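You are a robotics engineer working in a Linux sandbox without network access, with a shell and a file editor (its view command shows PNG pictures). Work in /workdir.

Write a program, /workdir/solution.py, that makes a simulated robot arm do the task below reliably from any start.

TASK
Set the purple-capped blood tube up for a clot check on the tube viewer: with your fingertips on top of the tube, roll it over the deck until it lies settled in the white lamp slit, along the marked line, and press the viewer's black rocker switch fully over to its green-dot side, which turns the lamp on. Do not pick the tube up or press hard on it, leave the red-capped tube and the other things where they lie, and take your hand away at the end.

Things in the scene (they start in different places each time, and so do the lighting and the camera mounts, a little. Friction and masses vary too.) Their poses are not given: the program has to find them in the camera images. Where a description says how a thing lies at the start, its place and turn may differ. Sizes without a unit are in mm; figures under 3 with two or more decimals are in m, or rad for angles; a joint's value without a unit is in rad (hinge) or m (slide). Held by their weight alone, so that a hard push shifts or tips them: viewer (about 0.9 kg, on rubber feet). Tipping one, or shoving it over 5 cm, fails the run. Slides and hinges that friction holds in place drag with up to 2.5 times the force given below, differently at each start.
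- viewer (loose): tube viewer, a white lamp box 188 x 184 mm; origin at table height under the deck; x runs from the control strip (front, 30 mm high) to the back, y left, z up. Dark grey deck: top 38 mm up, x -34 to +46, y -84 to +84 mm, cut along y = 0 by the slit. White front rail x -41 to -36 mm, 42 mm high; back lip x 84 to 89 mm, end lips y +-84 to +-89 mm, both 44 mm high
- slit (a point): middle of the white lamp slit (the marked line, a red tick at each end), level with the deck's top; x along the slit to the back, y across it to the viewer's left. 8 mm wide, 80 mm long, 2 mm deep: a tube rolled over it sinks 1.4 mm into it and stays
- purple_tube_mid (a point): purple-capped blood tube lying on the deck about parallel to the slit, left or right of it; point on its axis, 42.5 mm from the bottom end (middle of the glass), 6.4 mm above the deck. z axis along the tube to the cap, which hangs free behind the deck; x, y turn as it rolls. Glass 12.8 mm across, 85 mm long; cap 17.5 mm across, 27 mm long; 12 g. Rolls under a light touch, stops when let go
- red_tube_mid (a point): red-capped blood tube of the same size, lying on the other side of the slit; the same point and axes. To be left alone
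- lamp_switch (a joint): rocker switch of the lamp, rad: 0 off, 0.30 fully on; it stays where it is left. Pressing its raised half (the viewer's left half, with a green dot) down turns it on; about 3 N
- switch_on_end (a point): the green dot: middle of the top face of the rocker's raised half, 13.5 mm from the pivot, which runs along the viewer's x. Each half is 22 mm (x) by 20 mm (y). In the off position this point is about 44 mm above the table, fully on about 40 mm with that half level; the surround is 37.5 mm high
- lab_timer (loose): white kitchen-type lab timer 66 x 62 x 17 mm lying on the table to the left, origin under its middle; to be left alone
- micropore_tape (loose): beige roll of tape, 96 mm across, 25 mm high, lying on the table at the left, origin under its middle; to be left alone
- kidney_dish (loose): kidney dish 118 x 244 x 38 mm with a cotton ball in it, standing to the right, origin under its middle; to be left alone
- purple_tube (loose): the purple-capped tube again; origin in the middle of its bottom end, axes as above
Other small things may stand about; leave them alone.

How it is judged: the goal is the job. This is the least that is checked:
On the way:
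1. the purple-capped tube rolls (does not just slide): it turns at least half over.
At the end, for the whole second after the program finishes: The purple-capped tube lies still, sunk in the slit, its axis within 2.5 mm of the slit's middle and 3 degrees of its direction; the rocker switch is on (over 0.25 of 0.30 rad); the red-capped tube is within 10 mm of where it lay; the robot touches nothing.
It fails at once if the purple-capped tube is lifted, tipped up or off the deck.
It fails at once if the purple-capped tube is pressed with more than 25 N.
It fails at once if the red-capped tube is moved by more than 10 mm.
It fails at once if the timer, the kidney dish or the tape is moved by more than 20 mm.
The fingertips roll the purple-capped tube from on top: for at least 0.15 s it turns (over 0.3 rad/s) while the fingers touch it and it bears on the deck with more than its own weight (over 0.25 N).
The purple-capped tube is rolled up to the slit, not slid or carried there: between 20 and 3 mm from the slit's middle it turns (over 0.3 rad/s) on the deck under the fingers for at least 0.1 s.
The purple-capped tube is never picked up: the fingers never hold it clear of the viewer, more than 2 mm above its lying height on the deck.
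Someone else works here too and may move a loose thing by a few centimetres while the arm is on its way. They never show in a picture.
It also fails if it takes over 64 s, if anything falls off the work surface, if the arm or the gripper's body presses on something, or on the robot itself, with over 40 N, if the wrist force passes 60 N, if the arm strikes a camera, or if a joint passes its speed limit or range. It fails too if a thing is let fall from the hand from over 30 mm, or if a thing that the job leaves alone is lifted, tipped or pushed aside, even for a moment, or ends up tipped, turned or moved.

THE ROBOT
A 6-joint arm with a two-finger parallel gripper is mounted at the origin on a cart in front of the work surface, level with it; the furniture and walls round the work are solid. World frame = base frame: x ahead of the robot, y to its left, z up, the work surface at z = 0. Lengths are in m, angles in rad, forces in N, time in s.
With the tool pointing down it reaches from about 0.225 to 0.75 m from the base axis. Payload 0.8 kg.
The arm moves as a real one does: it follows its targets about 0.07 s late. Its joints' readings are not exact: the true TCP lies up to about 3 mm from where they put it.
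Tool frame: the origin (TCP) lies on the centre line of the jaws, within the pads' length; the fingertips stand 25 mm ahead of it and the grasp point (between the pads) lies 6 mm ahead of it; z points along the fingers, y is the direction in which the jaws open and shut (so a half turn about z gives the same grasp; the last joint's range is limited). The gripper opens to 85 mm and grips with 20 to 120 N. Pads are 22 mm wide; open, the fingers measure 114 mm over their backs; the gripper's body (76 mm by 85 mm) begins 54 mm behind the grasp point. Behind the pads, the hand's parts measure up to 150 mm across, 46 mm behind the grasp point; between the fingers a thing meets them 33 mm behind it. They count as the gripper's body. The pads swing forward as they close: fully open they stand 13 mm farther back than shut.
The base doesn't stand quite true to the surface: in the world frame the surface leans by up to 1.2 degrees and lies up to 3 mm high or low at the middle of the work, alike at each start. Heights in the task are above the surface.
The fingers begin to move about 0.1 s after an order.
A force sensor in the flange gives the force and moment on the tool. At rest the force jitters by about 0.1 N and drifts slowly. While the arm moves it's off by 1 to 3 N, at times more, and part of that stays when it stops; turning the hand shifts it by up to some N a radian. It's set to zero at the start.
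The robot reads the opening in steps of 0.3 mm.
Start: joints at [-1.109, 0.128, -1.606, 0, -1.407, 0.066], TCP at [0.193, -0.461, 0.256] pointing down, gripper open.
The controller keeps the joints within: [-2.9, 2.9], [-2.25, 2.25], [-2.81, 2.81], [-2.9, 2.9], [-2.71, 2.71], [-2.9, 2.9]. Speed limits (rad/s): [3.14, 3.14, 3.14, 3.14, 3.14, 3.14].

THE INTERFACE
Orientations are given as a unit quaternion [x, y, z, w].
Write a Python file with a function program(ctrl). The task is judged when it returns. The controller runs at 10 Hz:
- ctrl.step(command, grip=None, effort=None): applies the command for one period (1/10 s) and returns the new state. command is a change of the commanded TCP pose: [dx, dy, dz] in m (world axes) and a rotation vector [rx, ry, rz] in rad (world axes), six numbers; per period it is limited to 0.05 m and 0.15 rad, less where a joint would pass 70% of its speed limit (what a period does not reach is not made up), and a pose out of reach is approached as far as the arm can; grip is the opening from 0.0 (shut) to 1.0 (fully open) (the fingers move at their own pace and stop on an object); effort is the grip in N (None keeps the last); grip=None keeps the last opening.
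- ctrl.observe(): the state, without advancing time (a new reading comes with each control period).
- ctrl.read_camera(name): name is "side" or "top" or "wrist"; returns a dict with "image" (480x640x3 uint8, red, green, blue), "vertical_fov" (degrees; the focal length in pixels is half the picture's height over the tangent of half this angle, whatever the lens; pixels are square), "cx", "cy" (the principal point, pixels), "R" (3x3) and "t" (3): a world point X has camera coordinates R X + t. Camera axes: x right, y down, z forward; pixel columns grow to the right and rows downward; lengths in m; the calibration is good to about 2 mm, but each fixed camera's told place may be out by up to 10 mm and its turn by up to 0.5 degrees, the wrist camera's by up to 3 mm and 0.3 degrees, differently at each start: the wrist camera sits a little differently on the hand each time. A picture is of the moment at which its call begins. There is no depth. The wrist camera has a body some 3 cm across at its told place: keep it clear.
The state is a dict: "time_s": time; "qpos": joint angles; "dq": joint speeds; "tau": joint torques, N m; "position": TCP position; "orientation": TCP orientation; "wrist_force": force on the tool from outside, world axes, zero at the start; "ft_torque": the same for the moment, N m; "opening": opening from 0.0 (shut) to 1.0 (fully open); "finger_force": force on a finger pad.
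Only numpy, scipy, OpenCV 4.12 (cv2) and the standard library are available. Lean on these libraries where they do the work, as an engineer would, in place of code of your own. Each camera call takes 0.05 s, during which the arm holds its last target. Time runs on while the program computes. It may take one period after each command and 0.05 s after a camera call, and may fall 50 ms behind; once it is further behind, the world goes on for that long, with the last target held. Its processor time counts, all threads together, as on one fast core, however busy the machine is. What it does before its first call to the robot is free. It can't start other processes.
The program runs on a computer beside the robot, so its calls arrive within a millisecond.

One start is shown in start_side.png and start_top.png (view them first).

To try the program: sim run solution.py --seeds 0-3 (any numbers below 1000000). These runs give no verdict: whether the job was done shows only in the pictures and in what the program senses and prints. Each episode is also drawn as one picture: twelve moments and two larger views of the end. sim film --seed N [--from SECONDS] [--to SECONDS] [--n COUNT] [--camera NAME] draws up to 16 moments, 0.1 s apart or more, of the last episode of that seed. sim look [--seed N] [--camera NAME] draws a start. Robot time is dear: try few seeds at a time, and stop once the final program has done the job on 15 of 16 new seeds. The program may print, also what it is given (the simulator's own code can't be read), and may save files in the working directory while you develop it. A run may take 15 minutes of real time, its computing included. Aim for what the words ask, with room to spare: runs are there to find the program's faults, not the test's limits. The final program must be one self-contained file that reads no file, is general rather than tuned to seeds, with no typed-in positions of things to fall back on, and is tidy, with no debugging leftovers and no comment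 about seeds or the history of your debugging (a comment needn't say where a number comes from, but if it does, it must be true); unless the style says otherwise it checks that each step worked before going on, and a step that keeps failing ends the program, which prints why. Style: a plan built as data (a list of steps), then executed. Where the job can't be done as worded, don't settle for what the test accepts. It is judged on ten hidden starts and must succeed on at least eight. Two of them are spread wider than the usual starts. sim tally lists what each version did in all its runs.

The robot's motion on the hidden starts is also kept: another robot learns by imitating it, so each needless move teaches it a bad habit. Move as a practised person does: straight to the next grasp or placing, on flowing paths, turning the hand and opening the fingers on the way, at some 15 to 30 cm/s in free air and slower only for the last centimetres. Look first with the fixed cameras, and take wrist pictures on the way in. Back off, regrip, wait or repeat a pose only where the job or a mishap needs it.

View /workdir/start_side.png

View /workdir/start_top.png

```bash
cd /workdir; ls -la; sim --help; sim run --help; sim look --help; sim film --help; python3 -c "import cv2,scipy;print(cv2.__version__,scipy.__version__)"; nproc
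```

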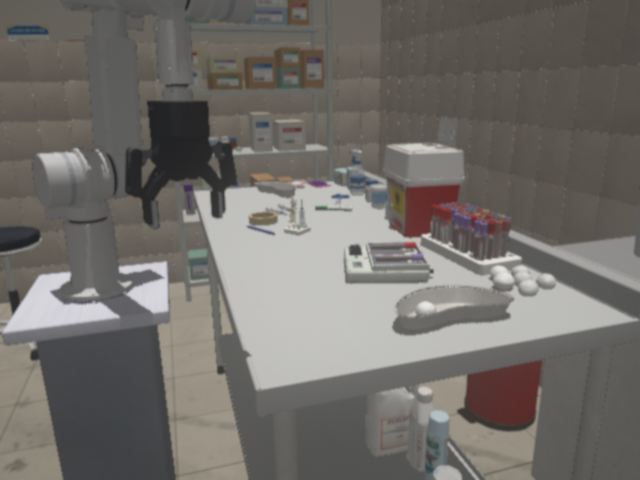

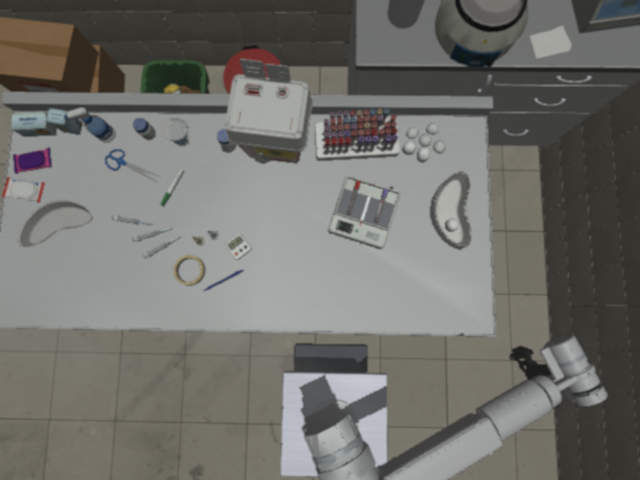

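```text
total 616
drwxr-xr-x  3 agent agent   4096 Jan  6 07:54 .
drwxr-xr-x 23 root  root    4096 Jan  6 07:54 ..
drwxr-xr-x  2 agent agent   4096 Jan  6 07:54 pics
-rw-r--r--  1 agent agent 296555 Jan  1  1970 start_side.png
-rw-r--r--  1 agent agent 315601 Jan  1  1970 start_top.png
usage: sim [-h] {run,look,film,tally} ...

positional arguments:
  {run,look,film,tally}

options:
  -h, --help            show this help message and exit
usage: sim run [-h] [--seeds SEEDS] [--film] program

positional arguments:
  program

options:
  -h, --help     show this help message and exit
  --seeds SEEDS
  --film
usage: sim look [-h] [--seed SEED] [--camera CAMERA]

options:
  -h, --help       show this help message and exit
  --seed SEED
  --camera CAMERA
usage: sim film [-h] [--seed SEED] [--from START] [--to STOP] [--n N]
                [--camera CAMERA]

options:
  -h, --help       show this help message and exit
  --seed SEED
  --from START
  --to STOP
  --n N
  --camera CAMERA
4.12.0 1.16.1
4
```

```bash
cd /workdir; cat > probe.py <<'E'
import numpy as np, cv2, pickle, time
def program(ctrl):
    s=ctrl.observe(); print(s)
    d={}
    for n in ('top','side','wrist'):
        c=ctrl.read_camera(n); d[n]=c
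        print(n,{k:v for k,v in c.items() if k!='image'}, -np.array(c['R']).T@np.array(c['t']))
    pickle.dump((s,d),open('data/p_%d.pkl'%(time.time()*10),'wb'))
E
mkdir -p data; sim run probe.py --seeds 0; for s in 1 2 3; do sim look --seed $s --camera top; done; sim look --seed 0 --camera wrist; ls pics data
```

```text
seed 0: ran (1.45 s)
  peaks (forces smoothed over 0.04 s; joint_speed as a share of its limit): {'wrist_N': 0.01, 'joint_speed': 0.0}
  printed:
    {'time_s': 0.0, 'qpos': array([-1.10932427e+00,  1.28615803e-01, -1.60727848e+00,  1.41102177e-04,
           -1.40698047e+00,  6.58624389e-02]), 'dq': array([ 0.00041192, -0.00022789, -0.00094576, -0.0002784 , -0.00032213,
           -0.00046808]), 'tau': array([ 1.54608763e-01, -1.58465010e+01,  1.26292235e+01, -5.08865661e-01,
           -4.52091802e-02,  1.55616892e-03]), 'position': array([ 0.19265328, -0.4610781 ,  0.25567544]), 'orientation': array([ 8.32326092e-01, -5.54285902e-01, -5.21037045e-04, -3.79878351e-04]), 'wrist_force': array([0., 0., 0.]), 'ft_torque': array([-7.47873384e-05, -1.05228174e-03,  6.36536170e-04]), 'finger_force': 0.0, 'opening': 1.0004683840749413}
    top {'vertical_fov': 57.58377317003351, 'cx': 318.2998906632383, 'cy': 241.5007949992415, 'R': array([[-2.27076943e-04, -9.99795743e-01,  2.02094016e-02],
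           [-9.89954150e-01, -2.63262881e-03, -1.41364247e-01],
           [ 1.41388576e-01, -2.00384815e-02, -9.89751347e-01]]), 't': array([0.06481503, 0.57252599, 1.29367425])} [0.38387844 0.09223231 1.36004067]
    side {'vertical_fov': 50.85458662580803, 'cx': 324.4357951921115, 'cy': 237.14265374028696, 'R': array([[ 0.95045552, -0.31032314, -0.01827176],
           [-0.10361646, -0.26084266, -0.95980453],
           [ 0.2930835 ,  0.91414477, -0.28007393]]), 't': array([-0.50978495,  0.12400378,  1.12908029])} [ 0.16646195 -1.15799543  0.42593068]
    wrist {'vertical_fov': 65.64583640108584, 'cx': 311.1590090585118, 'cy': 239.75748061179834, 'R': array([[-9.22533847e-01, -3.85915849e-01, -5.08305220e-04],
           [-3.68768063e-01,  8.81152179e-01,  2.95940793e-01],
           [-1.13760348e-01,  2.73202845e-01, -9.55206150e-01]]), 't': array([0.00722001, 0.43865373, 0.52704744])} [ 0.22837929 -0.52772523  0.3736271 ]
1 run
picture: /workdir/pics/look_1.png
picture: /workdir/pics/look_2.png
picture: /workdir/pics/look_3.png
picture: /workdir/pics/look_4.png
data:
p_17992221663.pkl

pics:
look_1.png
look_2.png
look_3.png
look_4.png
```

```bash
cd /workdir; python3 -c "
import cv2,pickle,glob,numpy as np
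s,d=pickle.load(open(glob.glob('data/p_*')[0],'rb'))
ims=[cv2.imread('pics/look_%d.png'%i) for i in (1,2,3,4)]
print([i.shape for i in ims])
cv2.imwrite('m.png',np.vstack([np.hstack(ims[:2]),np.hstack(ims[2:])]))
a=cv2.resize(d['top']['image'][160:260,315:415,::-1],None,fx=7,fy=7,interpolation=cv2.INTER_CUBIC)
b=cv2.resize(d['side']['image'][210:310,335:435,::-1],None,fx=7,fy=7,interpolation=cv2.INTER_CUBIC)
cv2.imwrite('z.png',np.hstack([a,b]))
"
```

View /workdir/m.png

View /workdir/z.png

```text
[(480, 640, 3), (480, 640, 3), (480, 640, 3), (480, 640, 3)]
```

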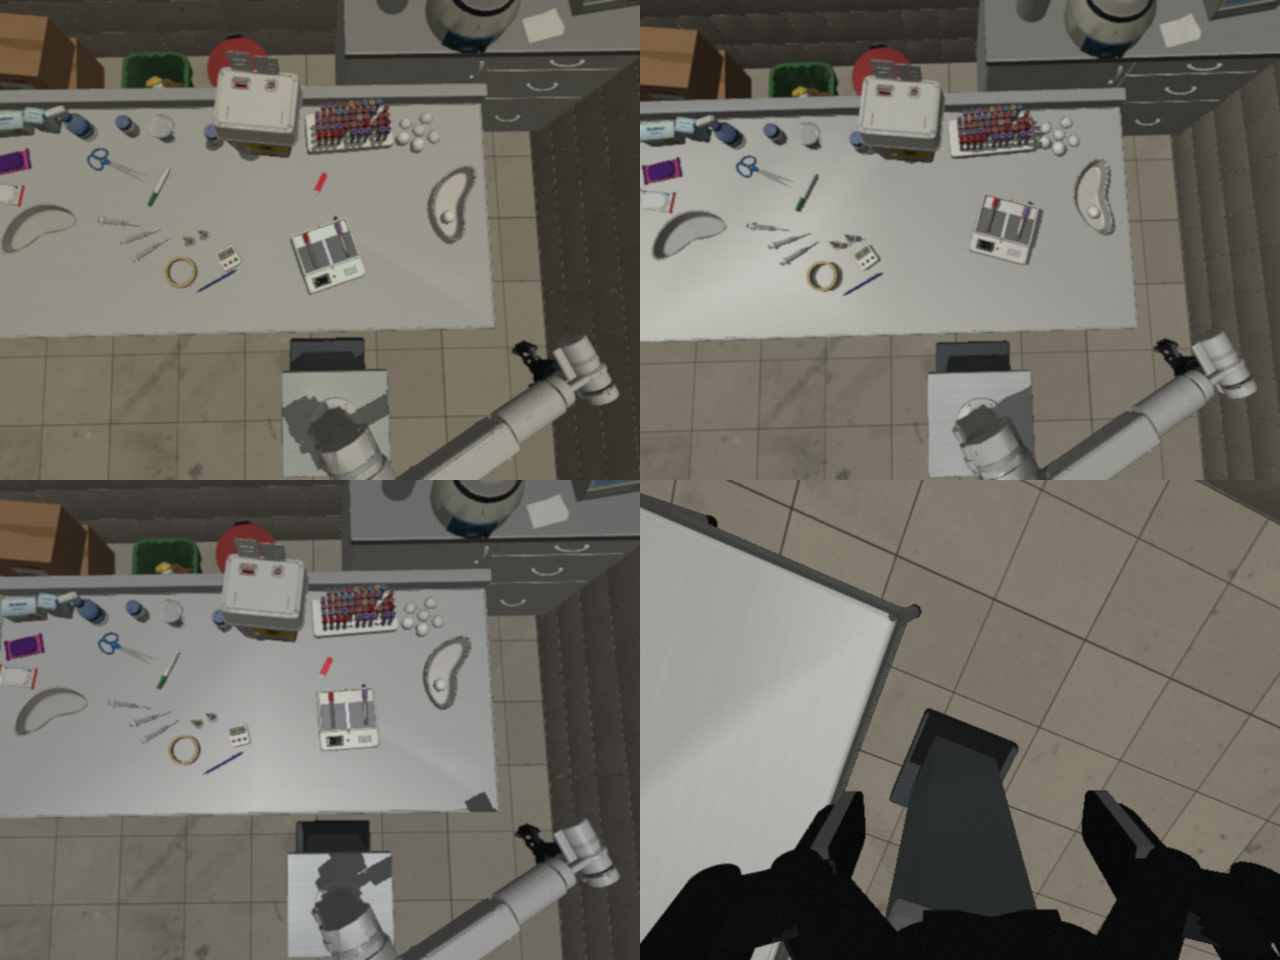

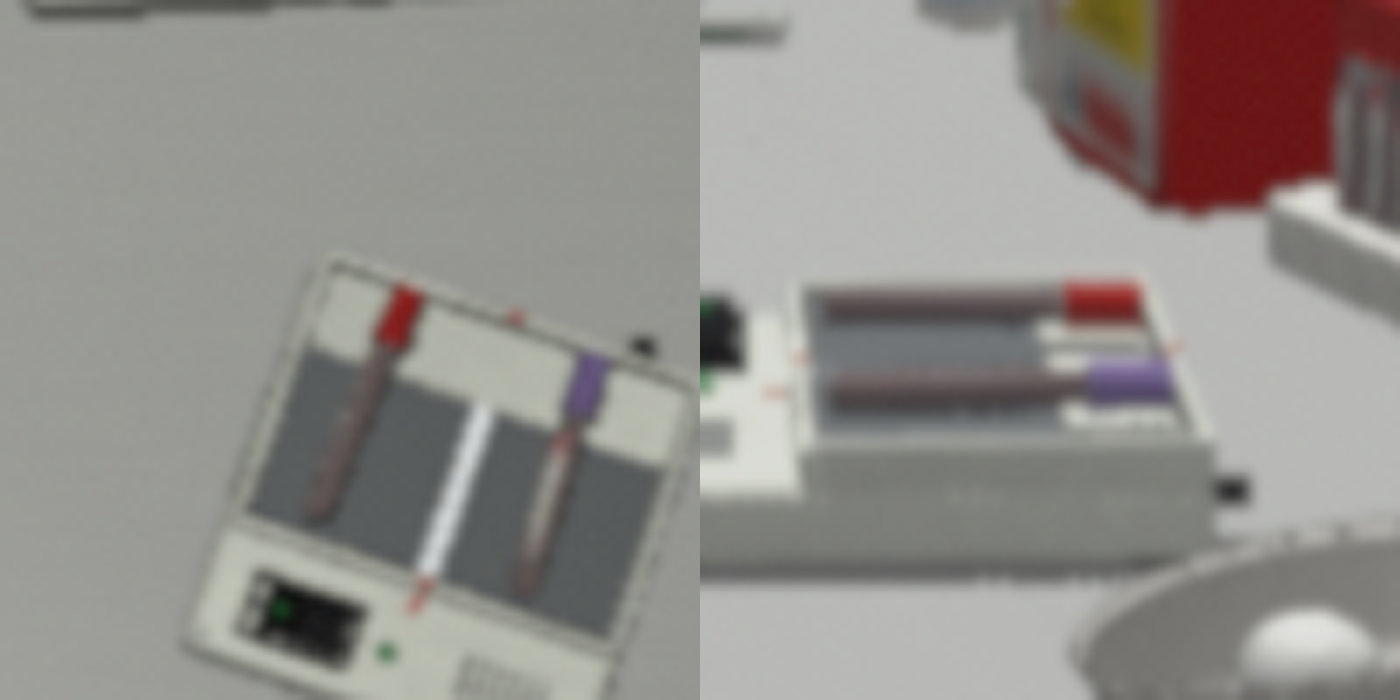

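```bash
cd /workdir; cat > probe.py <<'E'
import numpy as np, cv2, pickle, time
from scipy.spatial.transform import Rotation as Rot
def project(c,P):
    f=240/np.tan(np.radians(c['vertical_fov'])/2)
    q=P@np.array(c['R']).T+c['t']
    return np.stack([f*q[...,0]/q[...,2]+c['cx'],f*q[...,1]/q[...,2]+c['cy']],-1)
def coarse(c):
    res=.003
    xs=np.arange(.2,.85,res); ys=np.arange(-.45,.45,res)
    X,Y=np.meshgrid(xs,ys,indexing='ij')
    uv=project(c,np.stack([X,Y,0*X+.038],-1)).astype(np.float32)
    g=cv2.remap(cv2.cvtColor(c['image'],cv2.COLOR_RGB2GRAY),uv[...,0],uv[...,1],cv2.INTER_LINEAR).astype(np.float32)
    k=np.arange(-32,33)*res; A,B=np.meshgrid(k,k,indexing='ij'); best=(-1,)
    for a in np.radians(np.arange(-60,61,3)):
        x=A*np.cos(a)+B*np.sin(a); y=-A*np.sin(a)+B*np.cos(a)
        T=np.ones_like(x); T[(x>-.034)&(x<.046)&(abs(y)<.084)&(abs(y)>.004)]=.45
        T[(abs(x+.068)<.016)&(abs(y-.045)<.025)]=.1
        m=cv2.matchTemplate(g,cv2.GaussianBlur(T.astype(np.float32),(0,0),1),cv2.TM_CCOEFF_NORMED)
        _,v,_,l=cv2.minMaxLoc(m)
        if v>best[0]: best=(v,xs[l[1]+32],ys[l[0]+32],a)
    return best
def program(ctrl):
    s=ctrl.observe(); top=ctrl.read_camera('top'); log=[(s,top)]
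    v,x,y,a=coarse(top); print(v,x,y,a)
    p=s['position'].copy(); R=Rot.from_quat(s['orientation'])
    ex=np.array([np.cos(a),np.sin(a),0]); ey=np.array([-np.sin(a),np.cos(a),0])
    Rg=Rot.from_matrix(np.stack([-ey,-ex,[0,0,-1]],1))
    def go(g,n,grip):
        nonlocal p,R
        d=g-p; r=(Rg*R.inv()).as_rotvec()
        u=np.linspace(0,1,n+1); u=u*u*(3-2*u)
        for w in np.diff(u): ctrl.step(np.r_[d*w,r*w],grip)
        p=g;R=Rg
        for i in range(4): s=ctrl.step(np.zeros(6))
        log.append((s,ctrl.read_camera('wrist'))); print(s['position']-g,s['qpos'],s['wrist_force'],s['opening'])
    c=np.array([x,y,0])
    go(c+[0,0,.22],28,.5)
    go(c+[0,0,.15],8,.5)
    go(c+[0,0,.10],8,.5)
    go(c+[0,0,.09]-.045*ey,8,.5)
    go(c+[0,0,.09]+.045*ey,8,0)
    log.append((s,ctrl.read_camera('side')))
    pickle.dump(log,open('data/h_%d.pkl'%(time.time()*10),'wb'))
E
sim run probe.py --seeds 0-1; python3 -c "
import cv2,pickle,glob,numpy as np
for k,f in enumerate(sorted(glob.glob('data/h_*'))):
  L=pickle.load(open(f,'rb'))
  ims=[c['image'][...,::-1] for s,c in L[1:]]
  cv2.imwrite('m%d.png'%k,np.vstack([np.hstack(ims[:3]),np.hstack(ims[3:])]))
"
```

View /workdir/m0.png

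View /workdir/m1.png

```text
seed 0: ran (9.65 s)
  peaks (forces smoothed over 0.04 s; joint_speed as a share of its limit): {'wrist_N': 0.67, 'joint_speed': 0.29}
  printed:
    0.8355584144592285 0.6020000000000003 -0.11999999999999972 -0.3141592653589793
    [-5.00846102e-06 -1.97982169e-04  6.39941015e-04] [-1.42980243e-01  4.57196071e-01 -1.28016552e+00 -1.28182598e-03
     -1.40452892e+00  1.74235644e+00] [ 4.95116757 -2.95320351 -0.1911528 ] 0.5002341920374707
    [-3.84023605e-05 -2.12155005e-04  2.24975700e-04] [-1.42959031e-01  5.04339981e-01 -1.37331080e+00 -1.44572475e-03
     -1.26499295e+00  1.74242089e+00] [ 4.88807968 -2.40723256 -0.24290164] 0.5002341920374707
    [-2.08669123e-05 -3.25434129e-04  3.33517997e-04] [-1.43178623e-01  5.52481263e-01 -1.42066061e+00 -1.40005868e-03
     -1.16923260e+00  1.74260483e+00] [ 4.58954983 -2.78136486 -0.27202831] 0.5002341920374707
    [ 2.27188290e-05 -6.19587735e-04  6.71056375e-04] [-2.16612135e-01  5.53884794e-01 -1.44163341e+00 -1.41846867e-03
     -1.14616455e+00  1.66959878e+00] [ 4.23731216 -1.5784442  -0.3100923 ] 0.5002341920374707
    [ 0.00015791 -0.00019437  0.0005134 ] [-7.14720604e-02  5.80987126e-01 -1.40223186e+00 -1.43593957e-03
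     -1.15882797e+00  1.81415079e+00] [ 4.7138451  -3.03272651  0.06029922] 0.0
seed 1: ran (9.65 s)
  peaks (forces smoothed over 0.04 s; joint_speed as a share of its limit): {'wrist_N': 0.7, 'joint_speed': 0.24}
  printed:
    0.808559000492096 0.4970000000000003 0.02400000000000041 0.3141592653589793
    [ 5.66182909e-05 -3.27971982e-04  5.95611071e-04] [ 1.14395841e-01  1.41102989e-01 -1.67172373e+00 -1.40960890e-03
     -1.32831634e+00  1.37165062e+00] [-0.52658915  0.21970228 -0.08193895] 0.5002341920374707
    [-5.36204492e-05 -3.16590996e-04  2.83062705e-04] [ 1.14421686e-01  2.02579331e-01 -1.76307703e+00 -1.43896494e-03
     -1.17650312e+00  1.37176516e+00] [-0.17334694  0.44201649  0.03030925] 0.5002341920374707
    [-2.46432917e-05 -2.82654945e-04  3.81398037e-04] [ 1.14431424e-01  2.63328494e-01 -1.81082124e+00 -1.41127868e-03
     -1.06777599e+00  1.37192855e+00] [-0.23717443  0.07864242  0.6688632 ] 0.5002341920374707
    [ 9.15340905e-05 -6.18688536e-04  5.23433324e-04] [ 2.70539730e-02  3.10547211e-01 -1.77608108e+00 -1.62282211e-03
     -1.05483728e+00  1.28507560e+00] [0.18846875 0.83709445 0.26076772] 0.5002341920374707
    [ 0.00011008 -0.00018277  0.00071362] [ 2.05151776e-01  2.52310788e-01 -1.84867799e+00 -1.58014567e-03
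     -1.04033568e+00  1.46259118e+00] [ 0.0512124  -0.30655242  0.17132058] 0.0
seed 0 drawn, picture: /workdir/pics/film_3_0.png
seed 1 drawn, picture: /workdir/pics/film_3_1.png
2 run
```

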